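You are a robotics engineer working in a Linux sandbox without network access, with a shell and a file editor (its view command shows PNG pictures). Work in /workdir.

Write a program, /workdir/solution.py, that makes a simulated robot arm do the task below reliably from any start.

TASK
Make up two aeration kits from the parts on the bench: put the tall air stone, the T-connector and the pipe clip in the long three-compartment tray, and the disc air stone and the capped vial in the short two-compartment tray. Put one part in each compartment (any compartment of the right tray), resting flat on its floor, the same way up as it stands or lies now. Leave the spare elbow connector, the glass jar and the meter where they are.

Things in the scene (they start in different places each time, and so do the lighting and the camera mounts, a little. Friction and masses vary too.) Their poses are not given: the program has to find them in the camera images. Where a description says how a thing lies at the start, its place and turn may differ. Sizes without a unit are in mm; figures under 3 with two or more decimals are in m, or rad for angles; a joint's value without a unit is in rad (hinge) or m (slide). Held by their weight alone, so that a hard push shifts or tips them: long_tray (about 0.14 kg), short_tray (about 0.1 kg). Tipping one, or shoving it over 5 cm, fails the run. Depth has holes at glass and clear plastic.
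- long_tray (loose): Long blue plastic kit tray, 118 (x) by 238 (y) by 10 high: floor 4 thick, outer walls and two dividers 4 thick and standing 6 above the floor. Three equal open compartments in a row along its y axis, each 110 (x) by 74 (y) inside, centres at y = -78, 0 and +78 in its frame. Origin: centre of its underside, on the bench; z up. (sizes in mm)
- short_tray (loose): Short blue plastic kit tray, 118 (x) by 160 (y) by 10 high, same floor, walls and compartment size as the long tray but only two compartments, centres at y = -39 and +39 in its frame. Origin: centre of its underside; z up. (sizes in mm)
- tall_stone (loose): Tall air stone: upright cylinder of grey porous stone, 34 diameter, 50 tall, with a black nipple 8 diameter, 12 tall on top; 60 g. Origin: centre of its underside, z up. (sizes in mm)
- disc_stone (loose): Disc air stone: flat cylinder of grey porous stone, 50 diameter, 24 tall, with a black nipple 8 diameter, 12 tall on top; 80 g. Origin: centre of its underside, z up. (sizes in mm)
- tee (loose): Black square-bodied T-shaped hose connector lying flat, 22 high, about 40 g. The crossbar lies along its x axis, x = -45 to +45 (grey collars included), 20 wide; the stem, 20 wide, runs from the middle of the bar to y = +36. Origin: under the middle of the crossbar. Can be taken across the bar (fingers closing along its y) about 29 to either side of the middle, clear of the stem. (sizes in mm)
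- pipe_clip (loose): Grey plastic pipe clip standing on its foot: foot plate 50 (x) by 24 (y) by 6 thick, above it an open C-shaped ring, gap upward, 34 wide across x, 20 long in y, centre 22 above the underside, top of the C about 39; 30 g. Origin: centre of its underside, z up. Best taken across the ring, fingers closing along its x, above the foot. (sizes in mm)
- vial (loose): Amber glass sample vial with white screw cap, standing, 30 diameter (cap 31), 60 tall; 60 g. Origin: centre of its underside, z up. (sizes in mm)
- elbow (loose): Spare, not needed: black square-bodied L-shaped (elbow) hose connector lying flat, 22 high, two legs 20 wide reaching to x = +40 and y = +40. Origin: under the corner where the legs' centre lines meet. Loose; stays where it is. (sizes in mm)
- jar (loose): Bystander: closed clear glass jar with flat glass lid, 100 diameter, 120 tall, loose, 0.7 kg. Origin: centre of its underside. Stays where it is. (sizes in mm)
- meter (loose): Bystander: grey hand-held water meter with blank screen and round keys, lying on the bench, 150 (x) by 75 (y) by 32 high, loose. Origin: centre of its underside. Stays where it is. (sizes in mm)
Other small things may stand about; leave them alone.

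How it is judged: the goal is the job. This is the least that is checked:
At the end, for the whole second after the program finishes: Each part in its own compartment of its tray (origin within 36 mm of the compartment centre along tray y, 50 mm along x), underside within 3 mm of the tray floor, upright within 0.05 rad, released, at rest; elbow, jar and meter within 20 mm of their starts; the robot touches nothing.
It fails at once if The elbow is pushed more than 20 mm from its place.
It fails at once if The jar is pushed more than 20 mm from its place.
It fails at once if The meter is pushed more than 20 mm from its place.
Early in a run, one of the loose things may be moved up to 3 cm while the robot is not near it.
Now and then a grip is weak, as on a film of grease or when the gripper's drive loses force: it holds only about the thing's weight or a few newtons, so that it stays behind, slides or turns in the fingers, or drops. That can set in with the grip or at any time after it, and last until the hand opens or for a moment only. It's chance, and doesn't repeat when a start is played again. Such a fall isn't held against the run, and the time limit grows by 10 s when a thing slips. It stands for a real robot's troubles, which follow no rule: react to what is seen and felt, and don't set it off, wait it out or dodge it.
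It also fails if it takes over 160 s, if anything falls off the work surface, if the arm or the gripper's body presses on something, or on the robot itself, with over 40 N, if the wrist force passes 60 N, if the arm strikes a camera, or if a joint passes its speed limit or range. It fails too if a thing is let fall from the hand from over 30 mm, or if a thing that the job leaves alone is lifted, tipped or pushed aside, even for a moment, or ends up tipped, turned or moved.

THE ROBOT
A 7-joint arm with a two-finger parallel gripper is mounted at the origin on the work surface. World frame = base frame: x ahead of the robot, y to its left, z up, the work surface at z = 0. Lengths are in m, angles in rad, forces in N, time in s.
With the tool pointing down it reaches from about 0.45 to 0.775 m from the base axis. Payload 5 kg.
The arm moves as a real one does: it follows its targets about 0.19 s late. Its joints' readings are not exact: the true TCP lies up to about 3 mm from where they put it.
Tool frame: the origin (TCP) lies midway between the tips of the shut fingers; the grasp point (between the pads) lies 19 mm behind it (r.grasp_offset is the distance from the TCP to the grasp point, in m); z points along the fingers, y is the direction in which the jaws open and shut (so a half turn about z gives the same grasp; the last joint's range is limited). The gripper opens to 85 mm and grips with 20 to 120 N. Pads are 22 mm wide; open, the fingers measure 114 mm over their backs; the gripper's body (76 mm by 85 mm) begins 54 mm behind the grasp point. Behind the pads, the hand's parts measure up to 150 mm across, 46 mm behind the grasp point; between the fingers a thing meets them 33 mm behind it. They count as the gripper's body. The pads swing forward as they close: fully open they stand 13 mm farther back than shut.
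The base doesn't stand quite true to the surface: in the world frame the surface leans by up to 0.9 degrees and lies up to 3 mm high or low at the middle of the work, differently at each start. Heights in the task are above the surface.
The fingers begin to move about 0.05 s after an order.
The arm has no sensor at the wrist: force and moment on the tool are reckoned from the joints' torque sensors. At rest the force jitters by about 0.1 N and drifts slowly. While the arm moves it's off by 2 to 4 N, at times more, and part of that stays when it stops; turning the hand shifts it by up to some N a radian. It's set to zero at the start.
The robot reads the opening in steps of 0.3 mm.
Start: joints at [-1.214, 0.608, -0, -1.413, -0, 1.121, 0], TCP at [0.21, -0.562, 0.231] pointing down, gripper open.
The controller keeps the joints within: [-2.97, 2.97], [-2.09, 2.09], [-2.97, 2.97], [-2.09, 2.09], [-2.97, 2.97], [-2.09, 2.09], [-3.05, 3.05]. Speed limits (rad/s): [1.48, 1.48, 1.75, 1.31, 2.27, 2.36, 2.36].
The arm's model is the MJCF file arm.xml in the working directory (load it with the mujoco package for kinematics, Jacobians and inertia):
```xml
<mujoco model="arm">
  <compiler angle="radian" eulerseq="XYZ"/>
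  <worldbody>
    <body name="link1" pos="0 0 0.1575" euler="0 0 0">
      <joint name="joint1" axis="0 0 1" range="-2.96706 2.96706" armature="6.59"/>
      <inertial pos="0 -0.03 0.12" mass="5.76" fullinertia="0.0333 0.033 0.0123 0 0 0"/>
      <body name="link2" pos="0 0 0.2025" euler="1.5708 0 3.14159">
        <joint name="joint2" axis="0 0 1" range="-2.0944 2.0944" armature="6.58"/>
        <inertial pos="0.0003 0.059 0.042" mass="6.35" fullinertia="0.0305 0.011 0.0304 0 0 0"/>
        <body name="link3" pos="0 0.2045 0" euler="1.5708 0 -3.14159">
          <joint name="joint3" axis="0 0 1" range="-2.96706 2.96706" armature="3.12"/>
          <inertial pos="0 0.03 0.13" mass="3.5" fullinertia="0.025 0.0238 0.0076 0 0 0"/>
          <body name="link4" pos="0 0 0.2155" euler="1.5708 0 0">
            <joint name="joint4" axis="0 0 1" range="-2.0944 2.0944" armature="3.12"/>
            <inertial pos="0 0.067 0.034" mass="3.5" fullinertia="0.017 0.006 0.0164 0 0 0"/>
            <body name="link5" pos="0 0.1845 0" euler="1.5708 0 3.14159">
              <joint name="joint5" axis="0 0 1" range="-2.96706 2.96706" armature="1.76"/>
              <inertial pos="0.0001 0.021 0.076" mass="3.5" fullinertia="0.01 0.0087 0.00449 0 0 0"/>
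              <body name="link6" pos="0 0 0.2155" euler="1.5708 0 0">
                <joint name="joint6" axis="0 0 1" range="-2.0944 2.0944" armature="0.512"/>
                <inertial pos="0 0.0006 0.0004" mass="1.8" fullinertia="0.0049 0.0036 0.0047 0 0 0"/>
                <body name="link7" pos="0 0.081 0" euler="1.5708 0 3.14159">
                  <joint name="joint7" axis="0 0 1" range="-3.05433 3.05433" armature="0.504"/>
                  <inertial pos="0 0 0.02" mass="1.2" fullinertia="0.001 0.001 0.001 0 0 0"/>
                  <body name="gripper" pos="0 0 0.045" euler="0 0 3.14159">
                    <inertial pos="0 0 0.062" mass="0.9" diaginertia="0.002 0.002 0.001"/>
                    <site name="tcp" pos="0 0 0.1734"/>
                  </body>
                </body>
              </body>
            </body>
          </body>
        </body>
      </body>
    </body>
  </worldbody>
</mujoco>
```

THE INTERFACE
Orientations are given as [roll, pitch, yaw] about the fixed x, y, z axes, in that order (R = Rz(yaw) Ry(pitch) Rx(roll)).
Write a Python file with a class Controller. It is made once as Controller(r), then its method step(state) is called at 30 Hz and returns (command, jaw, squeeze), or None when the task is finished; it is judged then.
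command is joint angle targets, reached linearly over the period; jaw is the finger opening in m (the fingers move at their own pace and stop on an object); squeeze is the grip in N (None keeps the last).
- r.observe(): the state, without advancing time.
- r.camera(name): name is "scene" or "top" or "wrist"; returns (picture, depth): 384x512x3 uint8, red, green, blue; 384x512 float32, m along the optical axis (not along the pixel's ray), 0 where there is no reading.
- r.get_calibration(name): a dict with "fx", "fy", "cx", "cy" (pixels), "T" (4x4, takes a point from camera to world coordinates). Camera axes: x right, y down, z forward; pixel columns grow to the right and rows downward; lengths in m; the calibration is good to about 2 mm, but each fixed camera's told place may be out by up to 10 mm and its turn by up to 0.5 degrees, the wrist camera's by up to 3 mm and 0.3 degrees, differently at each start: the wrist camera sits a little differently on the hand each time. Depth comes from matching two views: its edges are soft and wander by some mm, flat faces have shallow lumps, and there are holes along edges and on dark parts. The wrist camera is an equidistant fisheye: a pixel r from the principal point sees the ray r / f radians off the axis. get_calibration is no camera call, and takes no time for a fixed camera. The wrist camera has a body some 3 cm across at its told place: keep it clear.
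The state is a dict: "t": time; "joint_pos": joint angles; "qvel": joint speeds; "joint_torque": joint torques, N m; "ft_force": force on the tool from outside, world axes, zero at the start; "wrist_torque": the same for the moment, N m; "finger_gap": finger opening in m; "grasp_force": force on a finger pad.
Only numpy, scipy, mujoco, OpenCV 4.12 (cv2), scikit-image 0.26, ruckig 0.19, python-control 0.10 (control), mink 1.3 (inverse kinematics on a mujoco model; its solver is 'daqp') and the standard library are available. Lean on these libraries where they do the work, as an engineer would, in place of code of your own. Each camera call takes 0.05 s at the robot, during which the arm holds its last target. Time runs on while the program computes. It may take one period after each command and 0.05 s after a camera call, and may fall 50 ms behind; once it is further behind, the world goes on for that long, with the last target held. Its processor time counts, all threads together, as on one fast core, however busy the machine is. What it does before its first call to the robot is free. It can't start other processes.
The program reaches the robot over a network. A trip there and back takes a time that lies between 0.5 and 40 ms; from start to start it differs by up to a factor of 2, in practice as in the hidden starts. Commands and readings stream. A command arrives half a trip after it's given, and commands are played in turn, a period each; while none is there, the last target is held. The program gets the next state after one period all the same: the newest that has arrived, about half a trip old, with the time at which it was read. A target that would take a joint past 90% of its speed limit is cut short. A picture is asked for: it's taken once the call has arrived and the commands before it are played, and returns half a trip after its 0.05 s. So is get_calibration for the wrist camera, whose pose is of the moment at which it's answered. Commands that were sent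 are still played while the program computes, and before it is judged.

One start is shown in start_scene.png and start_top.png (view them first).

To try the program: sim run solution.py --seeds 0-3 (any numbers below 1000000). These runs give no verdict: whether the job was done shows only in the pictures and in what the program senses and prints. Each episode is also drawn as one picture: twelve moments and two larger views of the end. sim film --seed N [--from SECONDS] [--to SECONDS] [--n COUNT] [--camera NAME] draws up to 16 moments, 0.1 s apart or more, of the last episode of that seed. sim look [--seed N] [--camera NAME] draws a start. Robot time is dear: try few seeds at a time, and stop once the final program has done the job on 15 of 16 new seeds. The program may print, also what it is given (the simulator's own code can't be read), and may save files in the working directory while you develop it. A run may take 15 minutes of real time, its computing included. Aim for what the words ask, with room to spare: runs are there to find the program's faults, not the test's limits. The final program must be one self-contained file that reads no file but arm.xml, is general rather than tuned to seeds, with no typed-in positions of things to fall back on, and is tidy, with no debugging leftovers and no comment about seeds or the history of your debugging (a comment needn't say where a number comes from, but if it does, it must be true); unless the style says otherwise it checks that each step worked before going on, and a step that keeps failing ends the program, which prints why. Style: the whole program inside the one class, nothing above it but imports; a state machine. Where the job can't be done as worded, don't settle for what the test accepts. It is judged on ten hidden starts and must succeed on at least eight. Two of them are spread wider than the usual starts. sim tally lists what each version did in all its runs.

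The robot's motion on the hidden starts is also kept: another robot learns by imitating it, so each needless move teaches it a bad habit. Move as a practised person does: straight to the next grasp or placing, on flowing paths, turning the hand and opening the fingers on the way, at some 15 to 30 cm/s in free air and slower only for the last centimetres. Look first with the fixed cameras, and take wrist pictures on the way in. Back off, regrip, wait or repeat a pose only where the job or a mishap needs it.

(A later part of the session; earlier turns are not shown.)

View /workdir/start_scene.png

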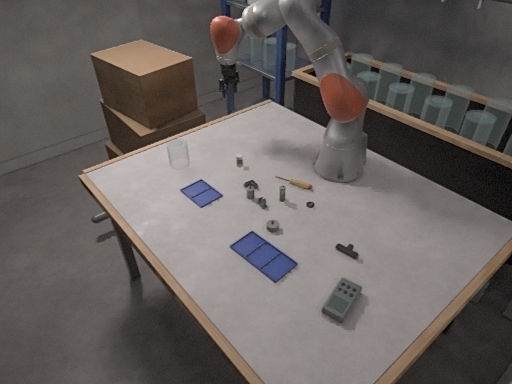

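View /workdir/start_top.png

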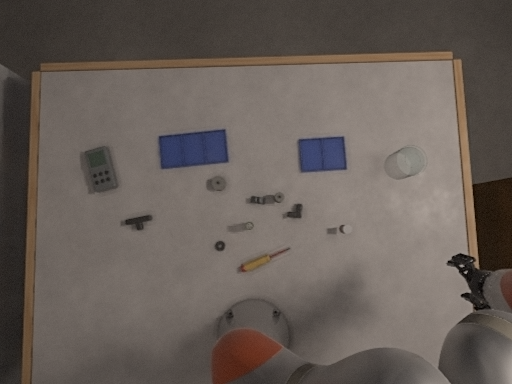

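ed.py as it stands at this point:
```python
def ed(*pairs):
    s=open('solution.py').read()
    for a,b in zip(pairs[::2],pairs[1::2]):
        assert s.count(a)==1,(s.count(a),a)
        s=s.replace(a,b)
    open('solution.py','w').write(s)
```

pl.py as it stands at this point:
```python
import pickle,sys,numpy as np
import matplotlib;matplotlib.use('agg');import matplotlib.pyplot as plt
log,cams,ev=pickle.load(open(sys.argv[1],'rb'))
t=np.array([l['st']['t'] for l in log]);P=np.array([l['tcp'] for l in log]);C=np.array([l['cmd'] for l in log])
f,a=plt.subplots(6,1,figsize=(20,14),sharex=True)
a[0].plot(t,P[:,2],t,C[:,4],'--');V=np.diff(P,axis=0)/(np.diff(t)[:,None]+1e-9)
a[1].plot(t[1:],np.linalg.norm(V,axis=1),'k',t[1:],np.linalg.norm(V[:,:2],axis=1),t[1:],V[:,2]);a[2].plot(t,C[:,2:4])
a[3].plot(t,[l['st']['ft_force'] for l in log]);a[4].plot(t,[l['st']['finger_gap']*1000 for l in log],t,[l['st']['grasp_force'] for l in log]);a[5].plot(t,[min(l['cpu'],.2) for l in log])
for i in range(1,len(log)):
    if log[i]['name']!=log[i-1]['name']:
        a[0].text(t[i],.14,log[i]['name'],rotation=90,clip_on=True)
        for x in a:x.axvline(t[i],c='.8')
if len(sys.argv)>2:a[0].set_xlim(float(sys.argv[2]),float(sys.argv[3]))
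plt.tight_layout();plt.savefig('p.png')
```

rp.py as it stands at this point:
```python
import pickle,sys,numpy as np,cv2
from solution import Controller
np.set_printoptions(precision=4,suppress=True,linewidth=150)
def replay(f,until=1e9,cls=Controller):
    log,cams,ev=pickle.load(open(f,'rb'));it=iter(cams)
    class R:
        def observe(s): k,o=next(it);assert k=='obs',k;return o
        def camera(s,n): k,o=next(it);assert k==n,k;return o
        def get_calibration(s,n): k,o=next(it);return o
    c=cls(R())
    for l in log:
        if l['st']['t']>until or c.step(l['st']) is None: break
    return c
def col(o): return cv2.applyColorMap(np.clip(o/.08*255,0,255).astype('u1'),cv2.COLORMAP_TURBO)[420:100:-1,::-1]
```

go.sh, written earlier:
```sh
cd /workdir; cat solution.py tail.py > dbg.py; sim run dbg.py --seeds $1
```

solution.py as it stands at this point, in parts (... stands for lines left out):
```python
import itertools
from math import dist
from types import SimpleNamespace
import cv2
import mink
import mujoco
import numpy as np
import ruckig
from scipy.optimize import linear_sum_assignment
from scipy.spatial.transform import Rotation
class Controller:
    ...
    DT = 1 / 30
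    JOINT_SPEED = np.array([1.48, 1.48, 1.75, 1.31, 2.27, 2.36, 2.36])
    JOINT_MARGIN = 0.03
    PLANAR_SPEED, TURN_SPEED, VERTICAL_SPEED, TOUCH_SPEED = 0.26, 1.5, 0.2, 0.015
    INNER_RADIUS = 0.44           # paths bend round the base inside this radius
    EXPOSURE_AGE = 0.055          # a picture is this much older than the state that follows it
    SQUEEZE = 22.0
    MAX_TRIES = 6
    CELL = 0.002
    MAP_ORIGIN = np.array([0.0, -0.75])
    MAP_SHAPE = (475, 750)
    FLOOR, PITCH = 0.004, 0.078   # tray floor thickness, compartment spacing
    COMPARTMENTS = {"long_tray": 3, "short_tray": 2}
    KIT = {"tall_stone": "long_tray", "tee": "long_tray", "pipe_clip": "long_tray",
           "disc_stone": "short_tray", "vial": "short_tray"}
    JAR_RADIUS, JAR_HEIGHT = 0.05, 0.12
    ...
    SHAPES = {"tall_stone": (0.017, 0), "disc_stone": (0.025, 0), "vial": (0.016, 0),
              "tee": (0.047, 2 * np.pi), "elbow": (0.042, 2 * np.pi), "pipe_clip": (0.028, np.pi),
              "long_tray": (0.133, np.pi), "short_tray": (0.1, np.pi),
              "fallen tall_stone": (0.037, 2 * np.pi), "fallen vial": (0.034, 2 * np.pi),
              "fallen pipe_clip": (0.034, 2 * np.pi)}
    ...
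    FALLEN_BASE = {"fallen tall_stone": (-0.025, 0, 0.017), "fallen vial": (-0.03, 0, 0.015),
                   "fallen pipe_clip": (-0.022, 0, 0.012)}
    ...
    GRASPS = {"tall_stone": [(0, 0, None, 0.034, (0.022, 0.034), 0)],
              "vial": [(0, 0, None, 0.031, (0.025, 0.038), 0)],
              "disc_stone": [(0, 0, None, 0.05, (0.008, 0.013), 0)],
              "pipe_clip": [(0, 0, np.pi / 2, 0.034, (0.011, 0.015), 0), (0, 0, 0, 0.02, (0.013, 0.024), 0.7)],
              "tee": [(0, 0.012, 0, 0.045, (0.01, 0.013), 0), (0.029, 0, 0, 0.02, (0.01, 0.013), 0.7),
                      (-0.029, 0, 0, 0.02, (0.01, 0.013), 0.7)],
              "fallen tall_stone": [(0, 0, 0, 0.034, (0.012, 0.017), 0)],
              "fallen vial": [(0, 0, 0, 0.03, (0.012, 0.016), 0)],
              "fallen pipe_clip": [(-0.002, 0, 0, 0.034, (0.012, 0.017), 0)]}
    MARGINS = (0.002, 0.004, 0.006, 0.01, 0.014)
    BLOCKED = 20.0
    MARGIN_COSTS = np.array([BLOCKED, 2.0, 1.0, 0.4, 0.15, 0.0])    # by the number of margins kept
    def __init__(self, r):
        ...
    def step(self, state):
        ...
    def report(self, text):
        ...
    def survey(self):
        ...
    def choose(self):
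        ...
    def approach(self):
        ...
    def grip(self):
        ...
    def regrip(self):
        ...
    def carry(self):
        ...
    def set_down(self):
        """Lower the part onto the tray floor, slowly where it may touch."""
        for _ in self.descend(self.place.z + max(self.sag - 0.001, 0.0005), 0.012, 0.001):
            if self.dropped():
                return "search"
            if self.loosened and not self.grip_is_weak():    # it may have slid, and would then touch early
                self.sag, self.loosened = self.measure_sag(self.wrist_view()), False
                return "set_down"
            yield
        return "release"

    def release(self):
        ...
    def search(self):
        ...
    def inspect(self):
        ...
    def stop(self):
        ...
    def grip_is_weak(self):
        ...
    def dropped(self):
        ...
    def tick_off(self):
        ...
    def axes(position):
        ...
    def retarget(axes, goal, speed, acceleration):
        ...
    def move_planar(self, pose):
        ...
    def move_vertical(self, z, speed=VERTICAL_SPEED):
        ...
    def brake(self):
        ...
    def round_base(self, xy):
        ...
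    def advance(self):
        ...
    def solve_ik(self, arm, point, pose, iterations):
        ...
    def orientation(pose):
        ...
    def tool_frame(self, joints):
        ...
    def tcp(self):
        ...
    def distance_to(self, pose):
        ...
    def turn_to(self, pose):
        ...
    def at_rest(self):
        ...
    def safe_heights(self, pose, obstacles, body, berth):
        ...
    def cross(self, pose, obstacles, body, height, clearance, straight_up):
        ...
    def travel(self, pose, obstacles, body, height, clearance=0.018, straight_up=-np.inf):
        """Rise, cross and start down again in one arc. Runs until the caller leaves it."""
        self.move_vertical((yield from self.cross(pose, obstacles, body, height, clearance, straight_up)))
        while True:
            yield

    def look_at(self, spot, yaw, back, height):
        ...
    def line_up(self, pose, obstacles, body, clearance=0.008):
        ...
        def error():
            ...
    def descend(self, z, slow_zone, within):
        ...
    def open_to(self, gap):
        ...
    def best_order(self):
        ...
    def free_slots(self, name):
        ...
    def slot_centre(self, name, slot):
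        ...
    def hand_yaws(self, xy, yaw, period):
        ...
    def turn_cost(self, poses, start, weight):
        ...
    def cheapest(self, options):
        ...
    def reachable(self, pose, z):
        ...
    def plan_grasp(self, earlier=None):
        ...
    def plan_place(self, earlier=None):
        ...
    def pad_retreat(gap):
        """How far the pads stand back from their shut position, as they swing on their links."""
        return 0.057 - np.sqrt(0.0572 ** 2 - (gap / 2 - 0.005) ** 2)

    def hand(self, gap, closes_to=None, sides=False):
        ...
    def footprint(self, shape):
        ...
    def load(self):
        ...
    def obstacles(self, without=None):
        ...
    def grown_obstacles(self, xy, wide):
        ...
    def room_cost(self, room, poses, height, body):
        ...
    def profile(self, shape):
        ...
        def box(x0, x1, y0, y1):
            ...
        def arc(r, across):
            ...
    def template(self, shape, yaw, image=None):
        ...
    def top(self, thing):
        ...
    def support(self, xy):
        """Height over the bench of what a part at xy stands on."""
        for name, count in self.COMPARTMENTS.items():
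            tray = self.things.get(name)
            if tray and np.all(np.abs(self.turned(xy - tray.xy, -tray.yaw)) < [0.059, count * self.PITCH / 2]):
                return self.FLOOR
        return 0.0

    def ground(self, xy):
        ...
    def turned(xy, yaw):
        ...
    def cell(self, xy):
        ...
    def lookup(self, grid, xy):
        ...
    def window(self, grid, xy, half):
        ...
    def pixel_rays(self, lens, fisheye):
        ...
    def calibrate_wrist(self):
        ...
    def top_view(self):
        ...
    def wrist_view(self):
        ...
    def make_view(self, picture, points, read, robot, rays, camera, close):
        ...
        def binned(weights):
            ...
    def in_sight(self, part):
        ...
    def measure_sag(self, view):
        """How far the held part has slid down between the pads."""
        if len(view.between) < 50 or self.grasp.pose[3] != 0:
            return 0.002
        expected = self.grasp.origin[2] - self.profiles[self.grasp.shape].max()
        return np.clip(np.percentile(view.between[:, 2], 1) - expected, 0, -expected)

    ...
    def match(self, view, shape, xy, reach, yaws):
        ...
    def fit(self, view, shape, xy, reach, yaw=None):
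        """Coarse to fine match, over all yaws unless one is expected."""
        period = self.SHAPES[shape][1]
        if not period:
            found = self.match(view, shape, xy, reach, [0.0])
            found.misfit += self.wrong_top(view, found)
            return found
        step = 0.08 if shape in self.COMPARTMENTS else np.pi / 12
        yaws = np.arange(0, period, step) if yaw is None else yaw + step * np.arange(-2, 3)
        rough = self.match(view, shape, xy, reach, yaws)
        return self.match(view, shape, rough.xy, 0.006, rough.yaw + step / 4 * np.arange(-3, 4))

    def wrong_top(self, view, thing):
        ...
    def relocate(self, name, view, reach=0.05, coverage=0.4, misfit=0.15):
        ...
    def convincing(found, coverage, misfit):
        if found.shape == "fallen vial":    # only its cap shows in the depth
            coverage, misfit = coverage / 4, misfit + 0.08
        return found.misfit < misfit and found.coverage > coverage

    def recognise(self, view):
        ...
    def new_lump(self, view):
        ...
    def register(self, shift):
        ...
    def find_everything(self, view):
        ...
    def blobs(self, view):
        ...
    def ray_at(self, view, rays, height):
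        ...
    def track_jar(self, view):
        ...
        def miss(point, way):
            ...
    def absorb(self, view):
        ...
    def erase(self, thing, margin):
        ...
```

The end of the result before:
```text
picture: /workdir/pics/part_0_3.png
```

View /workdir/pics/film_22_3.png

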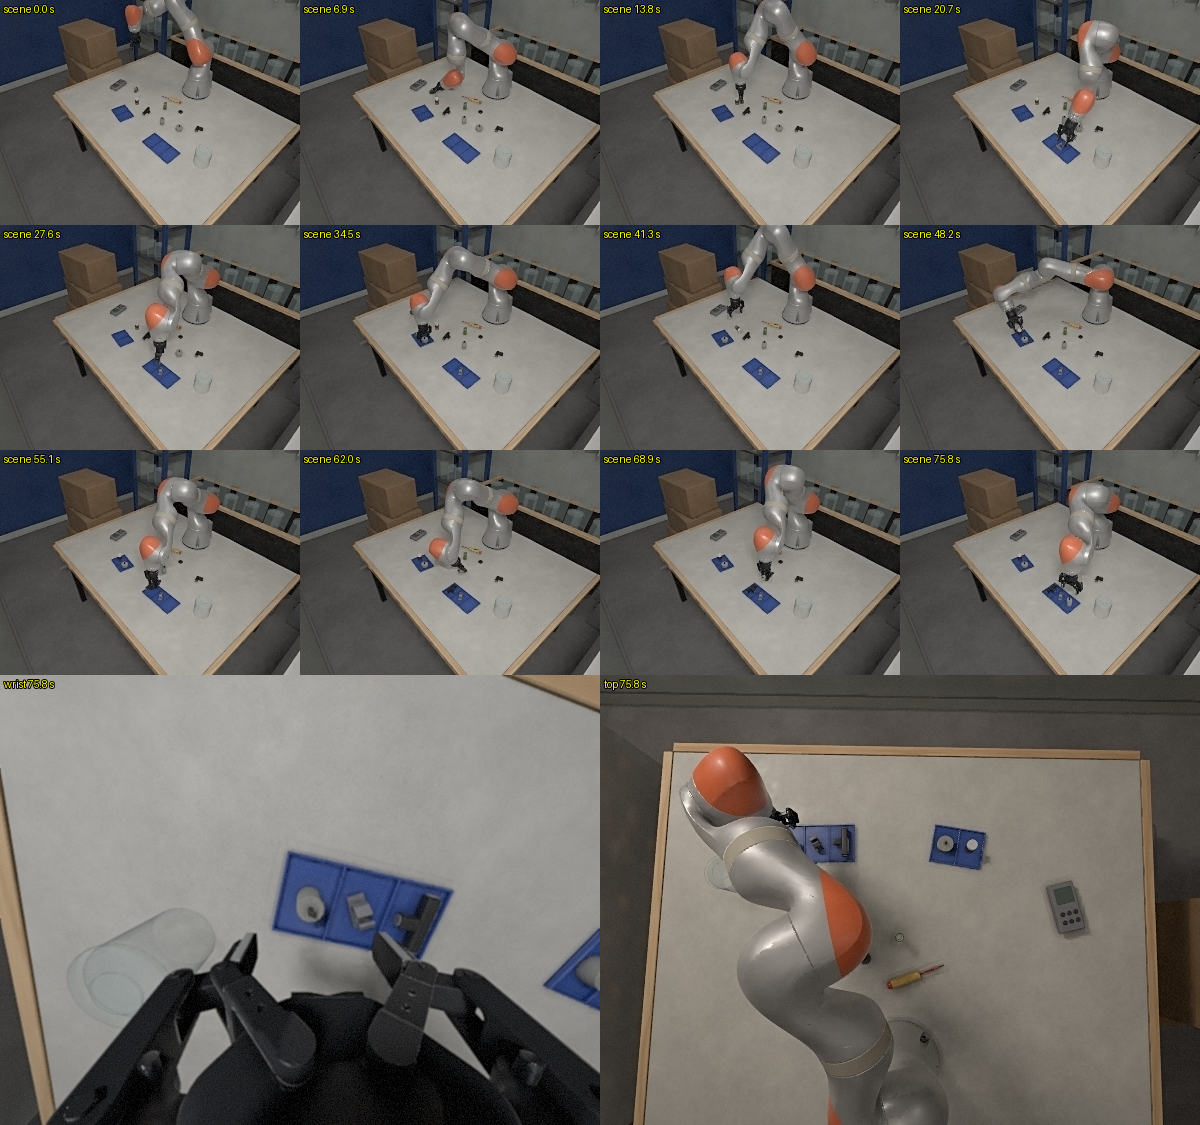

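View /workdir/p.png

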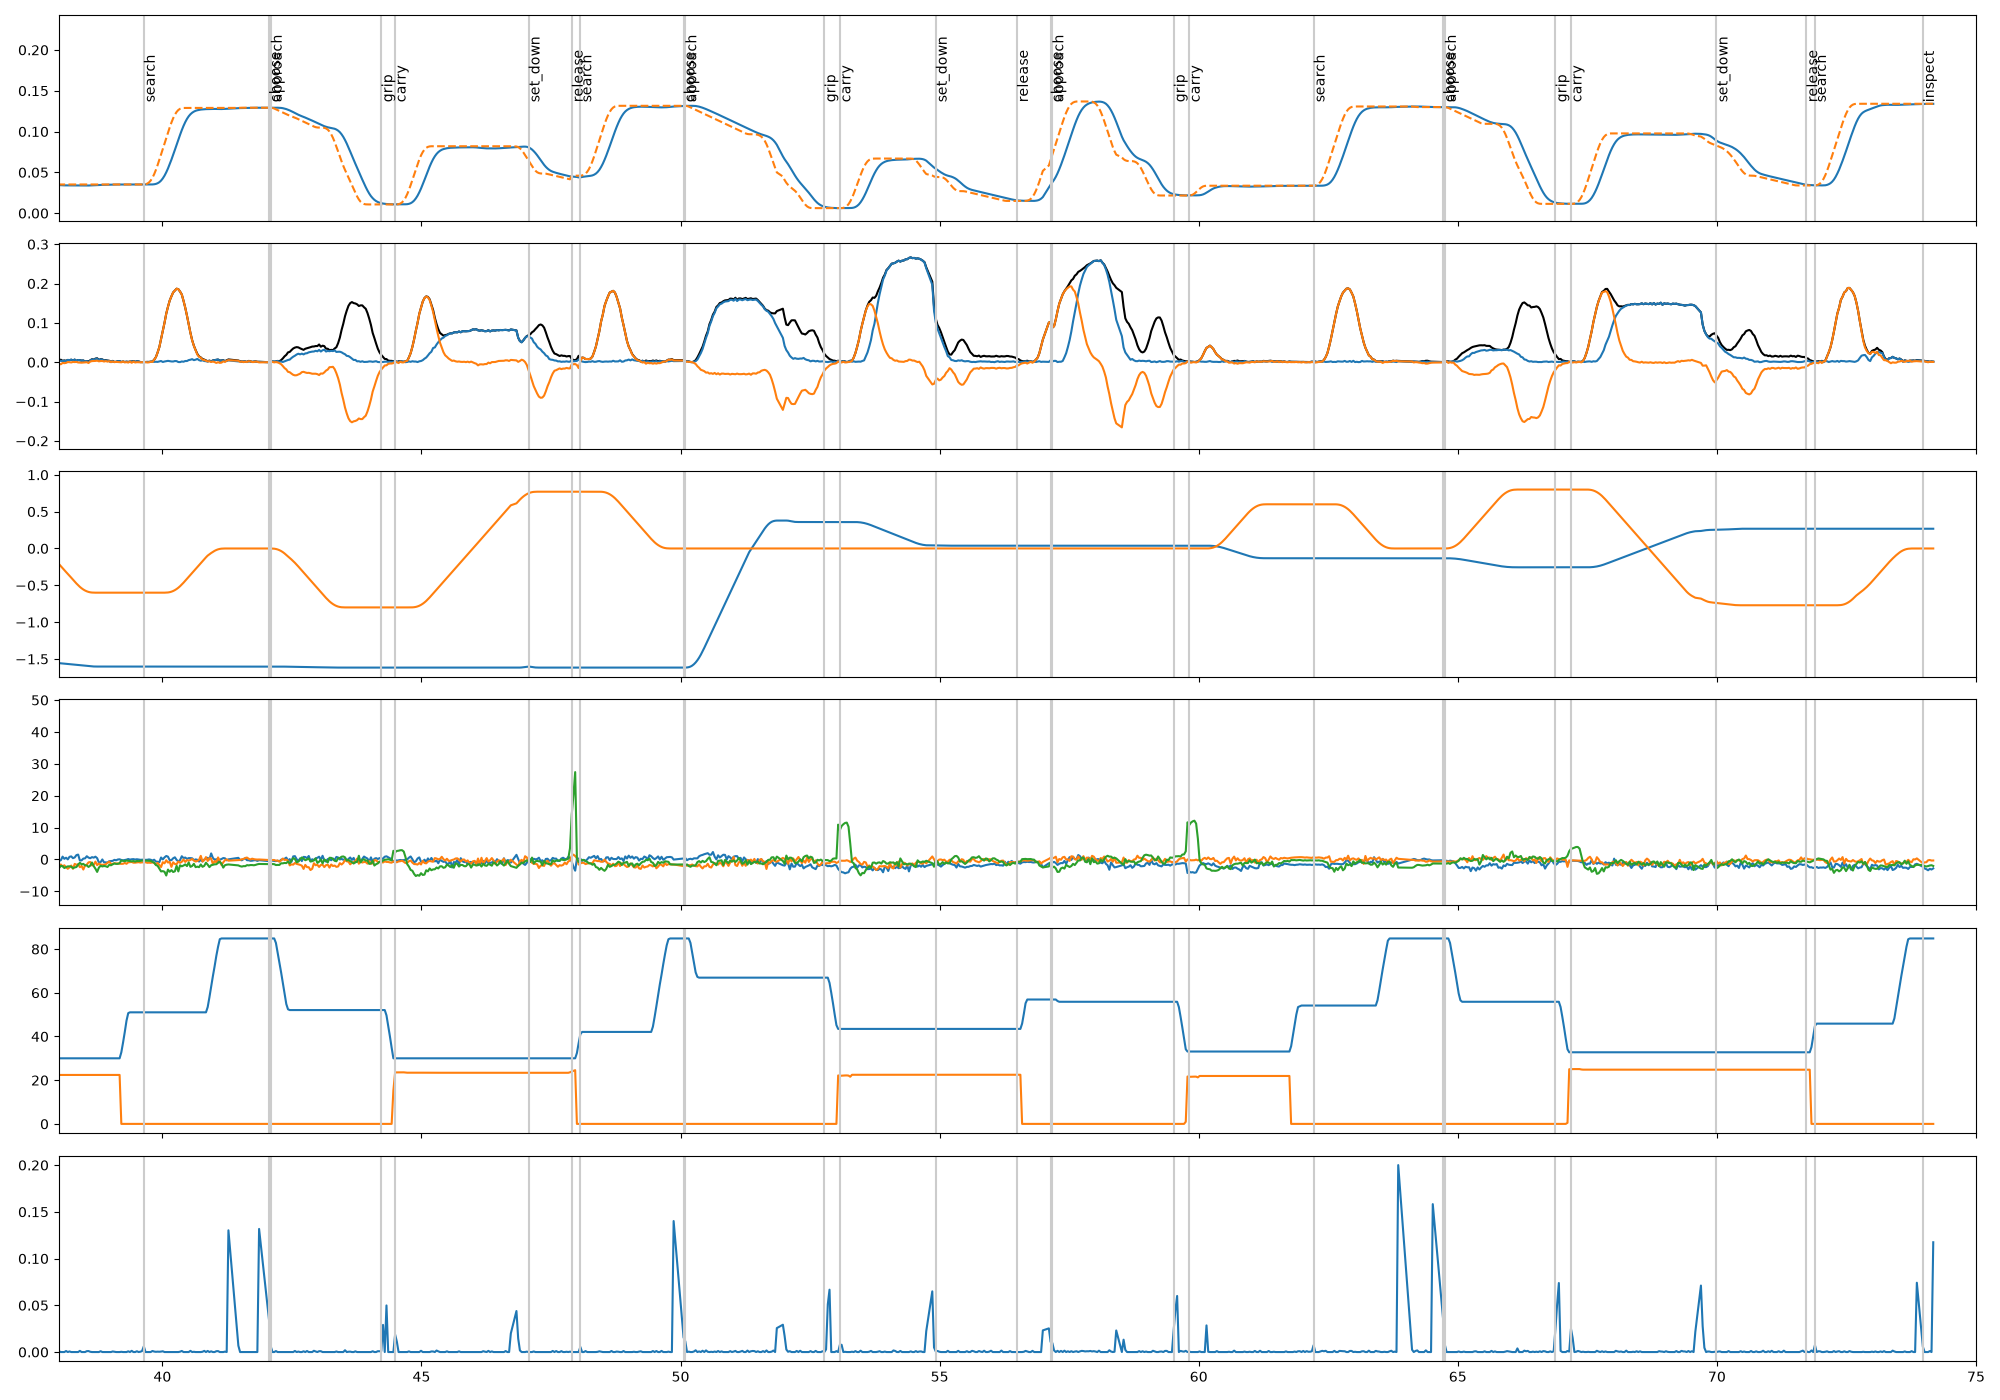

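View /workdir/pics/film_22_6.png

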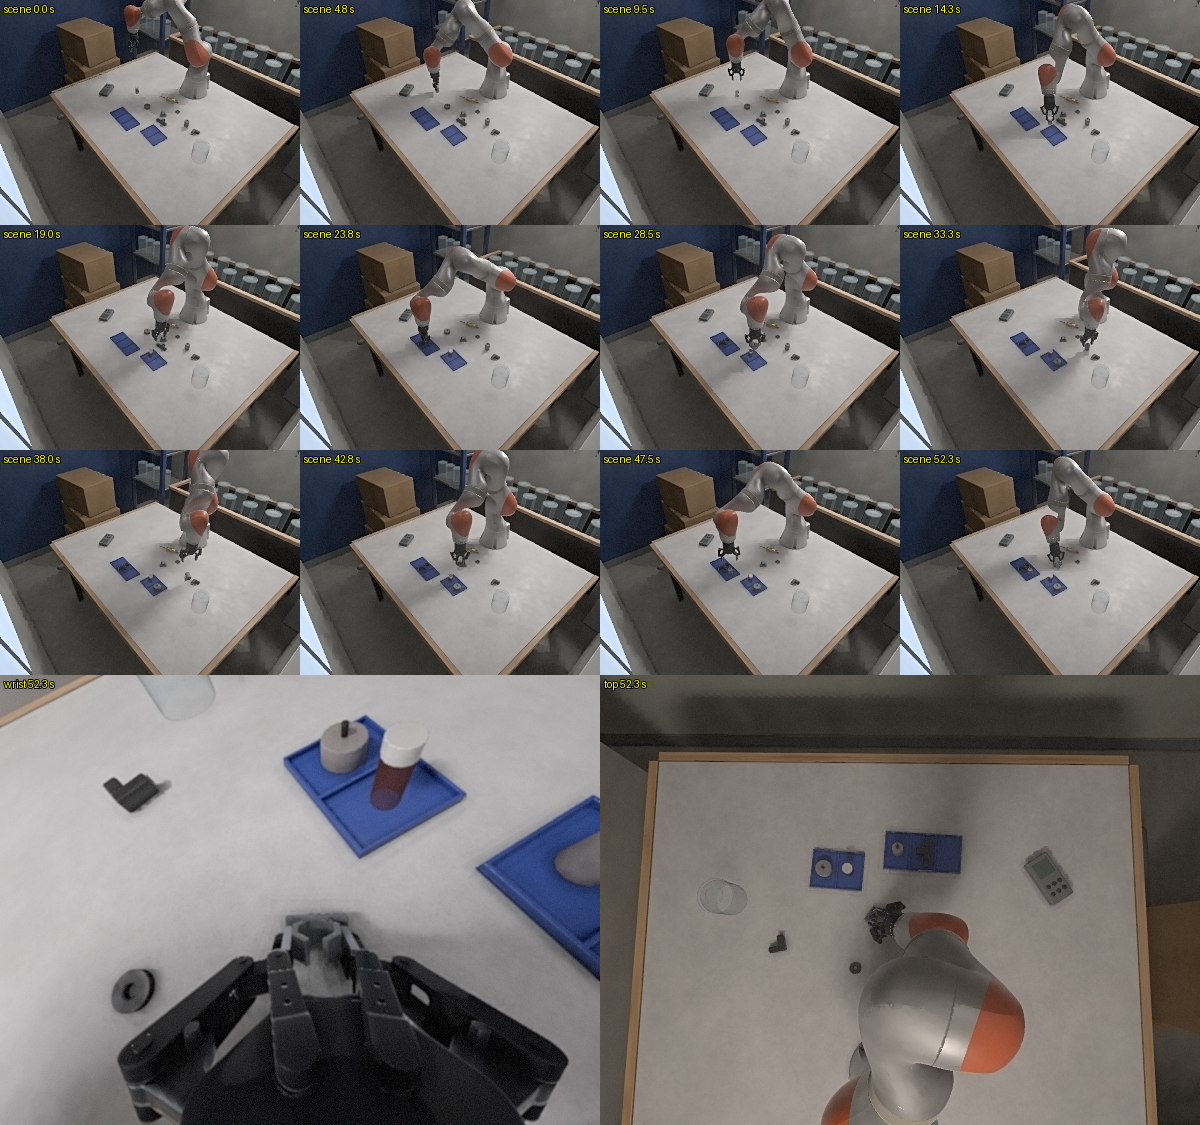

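```bash
cd /workdir; python - <<'E'
from ed import ed
ed('''        self.move_vertical((yield from self.cross(pose, obstacles, body, height, clearance, straight_up)))
''','''        low = yield from self.cross(pose, obstacles, body, height, clearance, straight_up)
        # Paced so that the wrist picture has been read before the hand would have to wait.
        self.move_vertical(low, np.clip((self.vertical.position[0] - low) / 0.8, 0.03, self.VERTICAL_SPEED))
''',
'''        return self.match(view, shape, rough.xy, 0.006, rough.yaw + step / 4 * np.arange(-3, 4))
''','''        found = self.match(view, shape, rough.xy, 0.006, rough.yaw + step / 4 * np.arange(-3, 4))
        if shape == "fallen vial":    # only its cap shows in the depth, and marks where it ends
            cells = np.argwhere(self.window(view.height, found.xy, 25) > self.support(found.xy) + 0.022) - 25
            along, across = self.turned(cells * self.CELL, -found.yaw).T
            cap = along[(np.abs(across) < 0.01) & (np.abs(along - 0.015) < 0.025)]
            if len(cap):
                found.xy = found.xy + self.turned([np.median(cap) - 0.024, 0], found.yaw)
        return found
''',
'''        if found.shape == "fallen vial":    # only its cap shows in the depth
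            coverage, misfit = coverage / 4, misfit + 0.08
''','''        if found.shape == "fallen vial":    # most of it must be a hole in the depth
            return found.misfit < 0.3 and 0.12 < found.coverage < 0.55
''',
'''        for _ in self.descend(self.place.z + max(self.sag - 0.001, 0.0005), 0.012, 0.001):''','''        slow_zone = 0.018 if self.place.pose[3] else 0.012
        for _ in self.descend(self.place.z + max(self.sag - 0.001, 0.0005), slow_zone, 0.001):''',
'''            return 0.002
''','''            return 0.0
''')
E
bash go.sh 6-13
```

```text
seed 6: ran (40.62 s, 0.44 s of it while the program computed)
  peaks (forces smoothed over 0.04 s; joint_speed as a share of its limit): {'wrist_N': 17.35, 'joint_speed': 0.67}
  printed:
      8.70 s  vial placed
     14.92 s  tee placed
     21.99 s  disc_stone placed
         23.27 fit approach tall_stone d=[-15.  -11.2] dyaw=0.00 mis 0.030 cov 0.94
         24.94 weak=True carry F 10.1 gap 33.5 z 0.027
     25.01 s  the grip on tall_stone is weak
         25.01 weak=False regrip F 2.4 gap 33.5 z 0.028
     31.30 s  tall_stone placed
     38.38 s  pipe_clip placed
     38.94 s  both kits are complete
    /workdir/data/r1613743.pkl
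seed 7: ran (38.58 s, 0.33 s of it while the program computed)
  peaks (forces smoothed over 0.04 s; joint_speed as a share of its limit): {'wrist_N': 16.62, 'joint_speed': 0.72}
  printed:
      8.49 s  tee placed
     14.62 s  tall_stone placed
     20.79 s  pipe_clip placed
     28.68 s  disc_stone placed
         31.24 weak=True carry F 8.4 gap 30.7 z 0.025
     31.31 s  the grip on vial is weak
         31.31 weak=False regrip F 3.2 gap 30.7 z 0.026
     36.37 s  vial placed
         36.90 fit inspect tee d=[2.  4.4] dyaw=0.02 mis 0.218 cov 0.97
     36.90 s  both kits are complete
    /workdir/data/r1612576.pkl
seed 8: ran (39.39 s, 0.34 s of it while the program computed)
  peaks (forces smoothed over 0.04 s; joint_speed as a share of its limit): {'wrist_N': 12.67, 'joint_speed': 0.64}
  printed:
      8.73 s  vial placed
     16.76 s  disc_stone placed
     23.97 s  tall_stone placed
     31.02 s  pipe_clip placed
     37.04 s  tee placed
     37.71 s  both kits are complete
    /workdir/data/r1614060.pkl
seed 9: ran (38.84 s, 0.54 s of it while the program computed)
  peaks (forces smoothed over 0.04 s; joint_speed as a share of its limit): {'wrist_N': 16.3, 'joint_speed': 0.74}
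  printed:
         3.27 fit approach disc_stone d=[-9.8 -3. ] dyaw=0.00 mis 0.026 cov 0.99
      7.97 s  disc_stone placed
     14.29 s  vial placed
     21.83 s  tee placed
         23.12 fit approach pipe_clip d=[-0.5 -2.1] dyaw=0.06 mis 0.151 cov 0.93
         23.12 fit approach pipe_clip d=[-0.5 -2.1] dyaw=0.00 mis 0.151 cov 0.93
     23.12 s  pipe_clip is not where it was
         23.95 fit search long_tray d=[0.9 0.1] dyaw=-0.02 mis 0.057 cov 0.33
         23.95 fit search pipe_clip d=[8.8 2.2] dyaw=0.00 mis 0.064 cov 0.90
         23.95 fit search fallen pipe_clip d=[-17.7  -4.5] dyaw=0.00 mis 0.699 cov 0.92
         23.95 fit search pipe_clip d=[-11.5  -2. ] dyaw=0.00 mis 0.064 cov 0.90
     29.93 s  pipe_clip placed
     36.73 s  tall_stone placed
     37.23 s  both kits are complete
    /workdir/data/r1614121.pkl
seed 10: ran (40.04 s, 0.38 s of it while the program computed)
  peaks (forces smoothed over 0.04 s; joint_speed as a share of its limit): {'wrist_N': 14.35, 'joint_speed': 0.7}
  printed:
         4.58 weak=True carry F 12.1 gap 33.5 z 0.022
      4.64 s  the grip on tall_stone is weak
         4.64 weak=False regrip F 9.8 gap 33.5 z 0.022
      9.80 s  tall_stone placed
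     16.52 s  pipe_clip placed
     23.10 s  disc_stone placed
         24.66 fit approach vial d=[-16.6   7.2] dyaw=0.00 mis 0.041 cov 1.00
     30.02 s  vial placed
     37.70 s  tee placed
         38.37 fit inspect pipe_clip d=[ 2.9 -1.5] dyaw=0.02 mis 0.124 cov 0.92
     38.37 s  both kits are complete
    /workdir/data/r1621712.pkl
seed 11: ran (43.05 s, 0.37 s of it while the program computed)
  peaks (forces smoothed over 0.04 s; joint_speed as a share of its limit): {'wrist_N': 26.94, 'joint_speed': 0.7}
  printed:
         2.32 fit approach tall_stone d=[8.3 0.5] dyaw=0.00 mis 0.031 cov 0.96
      4.22 s  missed tall_stone: the fingers closed to 0 mm
         5.52 fit search long_tray d=[1.3 1.2] dyaw=-0.00 mis 0.040 cov 0.91
         5.52 fit search tall_stone d=[-0.3  0.5] dyaw=0.00 mis 0.031 cov 0.98
         7.68 weak=True carry F 10.9 gap 33.5 z 0.019
      7.75 s  the grip on tall_stone is weak
         7.75 weak=False regrip F 2.2 gap 33.5 z 0.020
     13.11 s  tall_stone placed
         19.57 fit release pipe_clip d=[-0.6  0. ] dyaw=-0.03 mis 0.153 cov 0.98
     19.57 s  pipe_clip placed
         23.48 weak=True carry F 11.6 gap 30.4 z 0.038
         23.62 weak=False carry F 24.6 gap 30.0 z 0.055
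         down cost 0.09 sag 5.3 dz 6.5 Fz 22.1
     26.67 s  vial placed
     33.83 s  disc_stone placed
     40.77 s  tee placed
         41.44 fit inspect pipe_clip d=[ 2.4 -1.6] dyaw=0.03 mis 0.173 cov 0.92
     41.44 s  both kits are complete
    /workdir/data/r1624485.pkl
seed 12: ran (38.83 s, 0.38 s of it while the program computed)
  peaks (forces smoothed over 0.04 s; joint_speed as a share of its limit): {'wrist_N': 14.24, 'joint_speed': 0.72}
  printed:
      9.04 s  tall_stone placed
         grip tee cost 1.12 gap 19.3 w 20 F 24
         15.46 fit release tee d=[-1.  -0.3] dyaw=0.01 mis 0.128 cov 0.65
     15.46 s  tee placed
         17.21 fit approach pipe_clip d=[17.2  3. ] dyaw=0.03 mis 0.043 cov 0.99
     22.44 s  pipe_clip placed
     30.09 s  disc_stone placed
     36.64 s  vial placed
         37.17 fit inspect tee d=[7.6 6. ] dyaw=0.04 mis 0.149 cov 0.90
         37.17 fit inspect pipe_clip d=[5.3 6.9] dyaw=-0.02 mis 0.111 cov 0.91
     37.17 s  both kits are complete
    /workdir/data/r1622371.pkl
seed 13: ran (38.98 s, 0.3 s of it while the program computed)
  peaks (forces smoothed over 0.04 s; joint_speed as a share of its limit): {'wrist_N': 15.19, 'joint_speed': 0.66}
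  printed:
         2.63 fit approach tee d=[-6.1 -7.1] dyaw=-0.03 mis 0.031 cov 0.97
      8.82 s  tee placed
         16.04 fit release pipe_clip d=[-0.  -0.2] dyaw=0.07 mis 0.140 cov 0.96
     16.04 s  pipe_clip placed
     23.08 s  disc_stone placed
         23.80 fit approach vial d=[ 12.2 -18.2] dyaw=0.00 mis 0.060 cov 0.97
     29.17 s  vial placed
         35.66 weak=True set_down F 2.8 gap 33.8 z 0.035
         35.69 weak=False set_down F 27.2 gap 32.8 z 0.034
     36.84 s  tall_stone placed
         37.38 fit inspect pipe_clip d=[-0.1 -0.7] dyaw=-0.05 mis 0.165 cov 0.88
     37.38 s  both kits are complete
    /workdir/data/r1622801.pkl
seed 6 drawn, picture: /workdir/pics/film_30_6.png
seed 7 drawn, picture: /workdir/pics/film_30_7.png
seed 8 drawn, picture: /workdir/pics/film_30_8.png
seed 9 drawn, picture: /workdir/pics/film_30_9.png
seed 10 drawn, picture: /workdir/pics/film_30_10.png
seed 11 drawn, picture: /workdir/pics/film_30_11.png
seed 12 drawn, picture: /workdir/pics/film_30_12.png
seed 13 drawn, picture: /workdir/pics/film_30_13.png
8 run
```

```bash
cd /workdir; python pl.py data/r1624485.pkl 0 28; python - <<'E'
from rp import *
import matplotlib;matplotlib.use('agg');import matplotlib.pyplot as plt
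f,a=plt.subplots(3,4,figsize=(16,12))
for j,(fn,t) in enumerate((('data/r1614121.pkl',23.2),('data/r1624485.pkl',19.6),('data/r1622801.pkl',16.1),('data/r1622371.pkl',17.3))):
    class C(Controller):
        def fit(s,v,sh,*k):
            r=super().fit(v,sh,*k)
            if sh=='pipe_clip': s.last=(v,r)
            return r
    c=replay(fn,t,C);v,r=c.last;T=c.template('pipe_clip',r.yaw);h=np.where(c.window(v.known,r.xy,len(T)//2),c.window(v.height,r.xy,len(T)//2)-c.support(r.xy),np.nan)
    a[0,j].imshow(h,vmin=0,vmax=.045);a[1,j].imshow(T,vmin=0,vmax=.045);a[2,j].imshow(h-T,vmin=-.03,vmax=.03,cmap='bwr');print(r,v.camera[:3,3])
plt.tight_layout();plt.savefig('a.png')
E
sim film --seed 11 --from 2 --to 4.4 --n 8 --camera wrist
```

View /workdir/p.png

View /workdir/a.png

```text
  7.97 s  disc_stone placed
 14.29 s  vial placed
 21.83 s  tee placed
 23.12 s  pipe_clip is not where it was
namespace(shape='pipe_clip', xy=array([0.4917, 0.0827]), yaw=np.float64(0.2650532152350751), misfit=np.float32(0.15062024), coverage=np.float32(0.92925274)) [0.5979 0.0808 0.2559]
  4.22 s  missed tall_stone: the fingers closed to 0 mm
  7.75 s  the grip on tall_stone is weak
 13.11 s  tall_stone placed
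 19.57 s  pipe_clip placed
namespace(shape='pipe_clip', xy=array([ 0.628 , -0.1756]), yaw=np.float64(0.38528812212249886), misfit=np.float32(0.15329541), coverage=np.float32(0.9842906)) [ 0.6691 -0.2384  0.1695]
  8.82 s  tee placed
 16.04 s  pipe_clip placed
namespace(shape='pipe_clip', xy=array([0.6305, 0.278 ]), yaw=np.float64(1.6200789917909346), misfit=np.float32(0.139659), coverage=np.float32(0.96298105)) [0.7024 0.2894 0.1733]
  9.04 s  tall_stone placed
 15.46 s  tee placed
namespace(shape='pipe_clip', xy=array([0.3571, 0.2821]), yaw=np.float64(1.456891820843593), misfit=np.float32(0.042905696), coverage=np.float32(0.9879752)) [0.421  0.2821 0.2407]
picture: /workdir/pics/part_1_11.png
```

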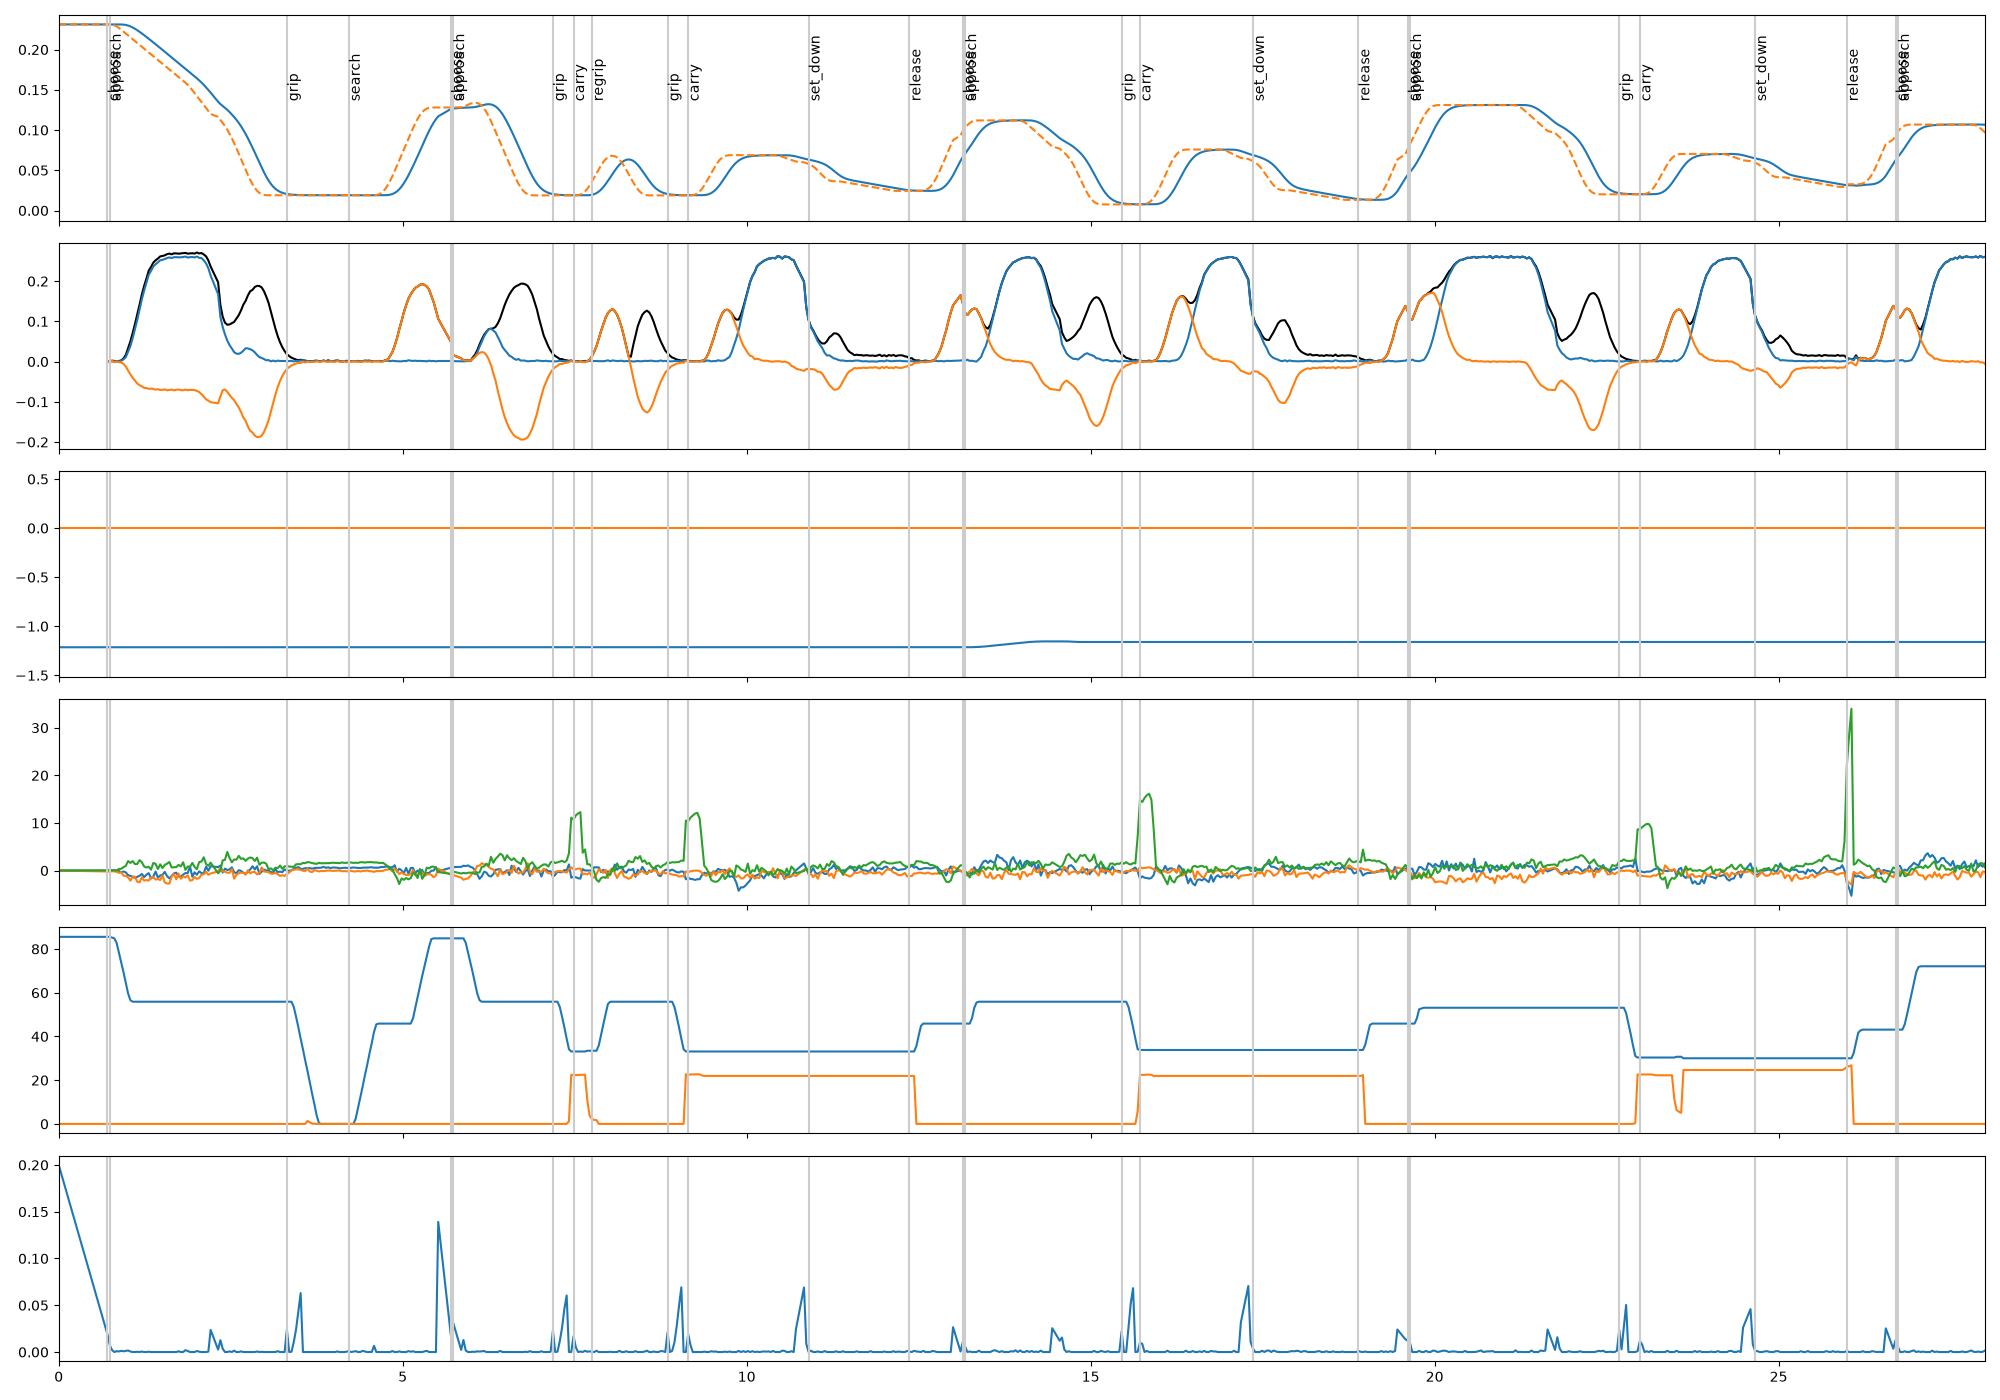

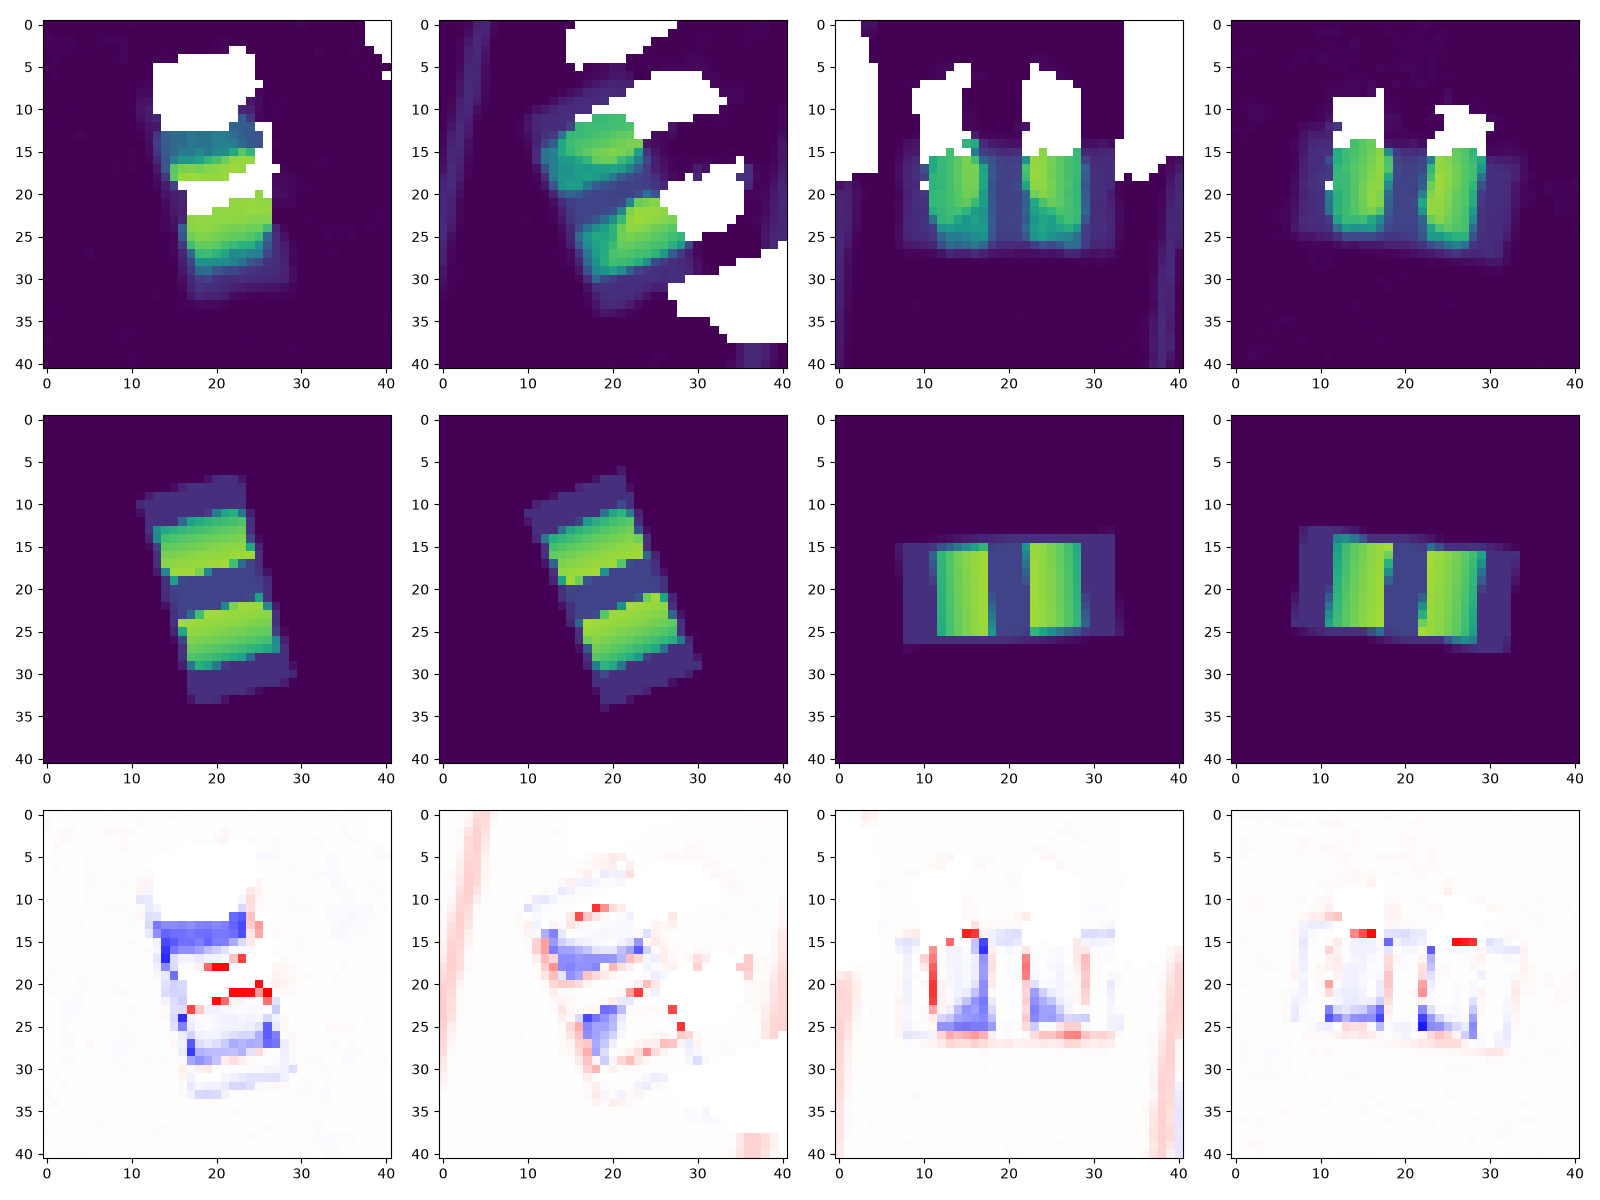

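View /workdir/pics/part_1_11.png

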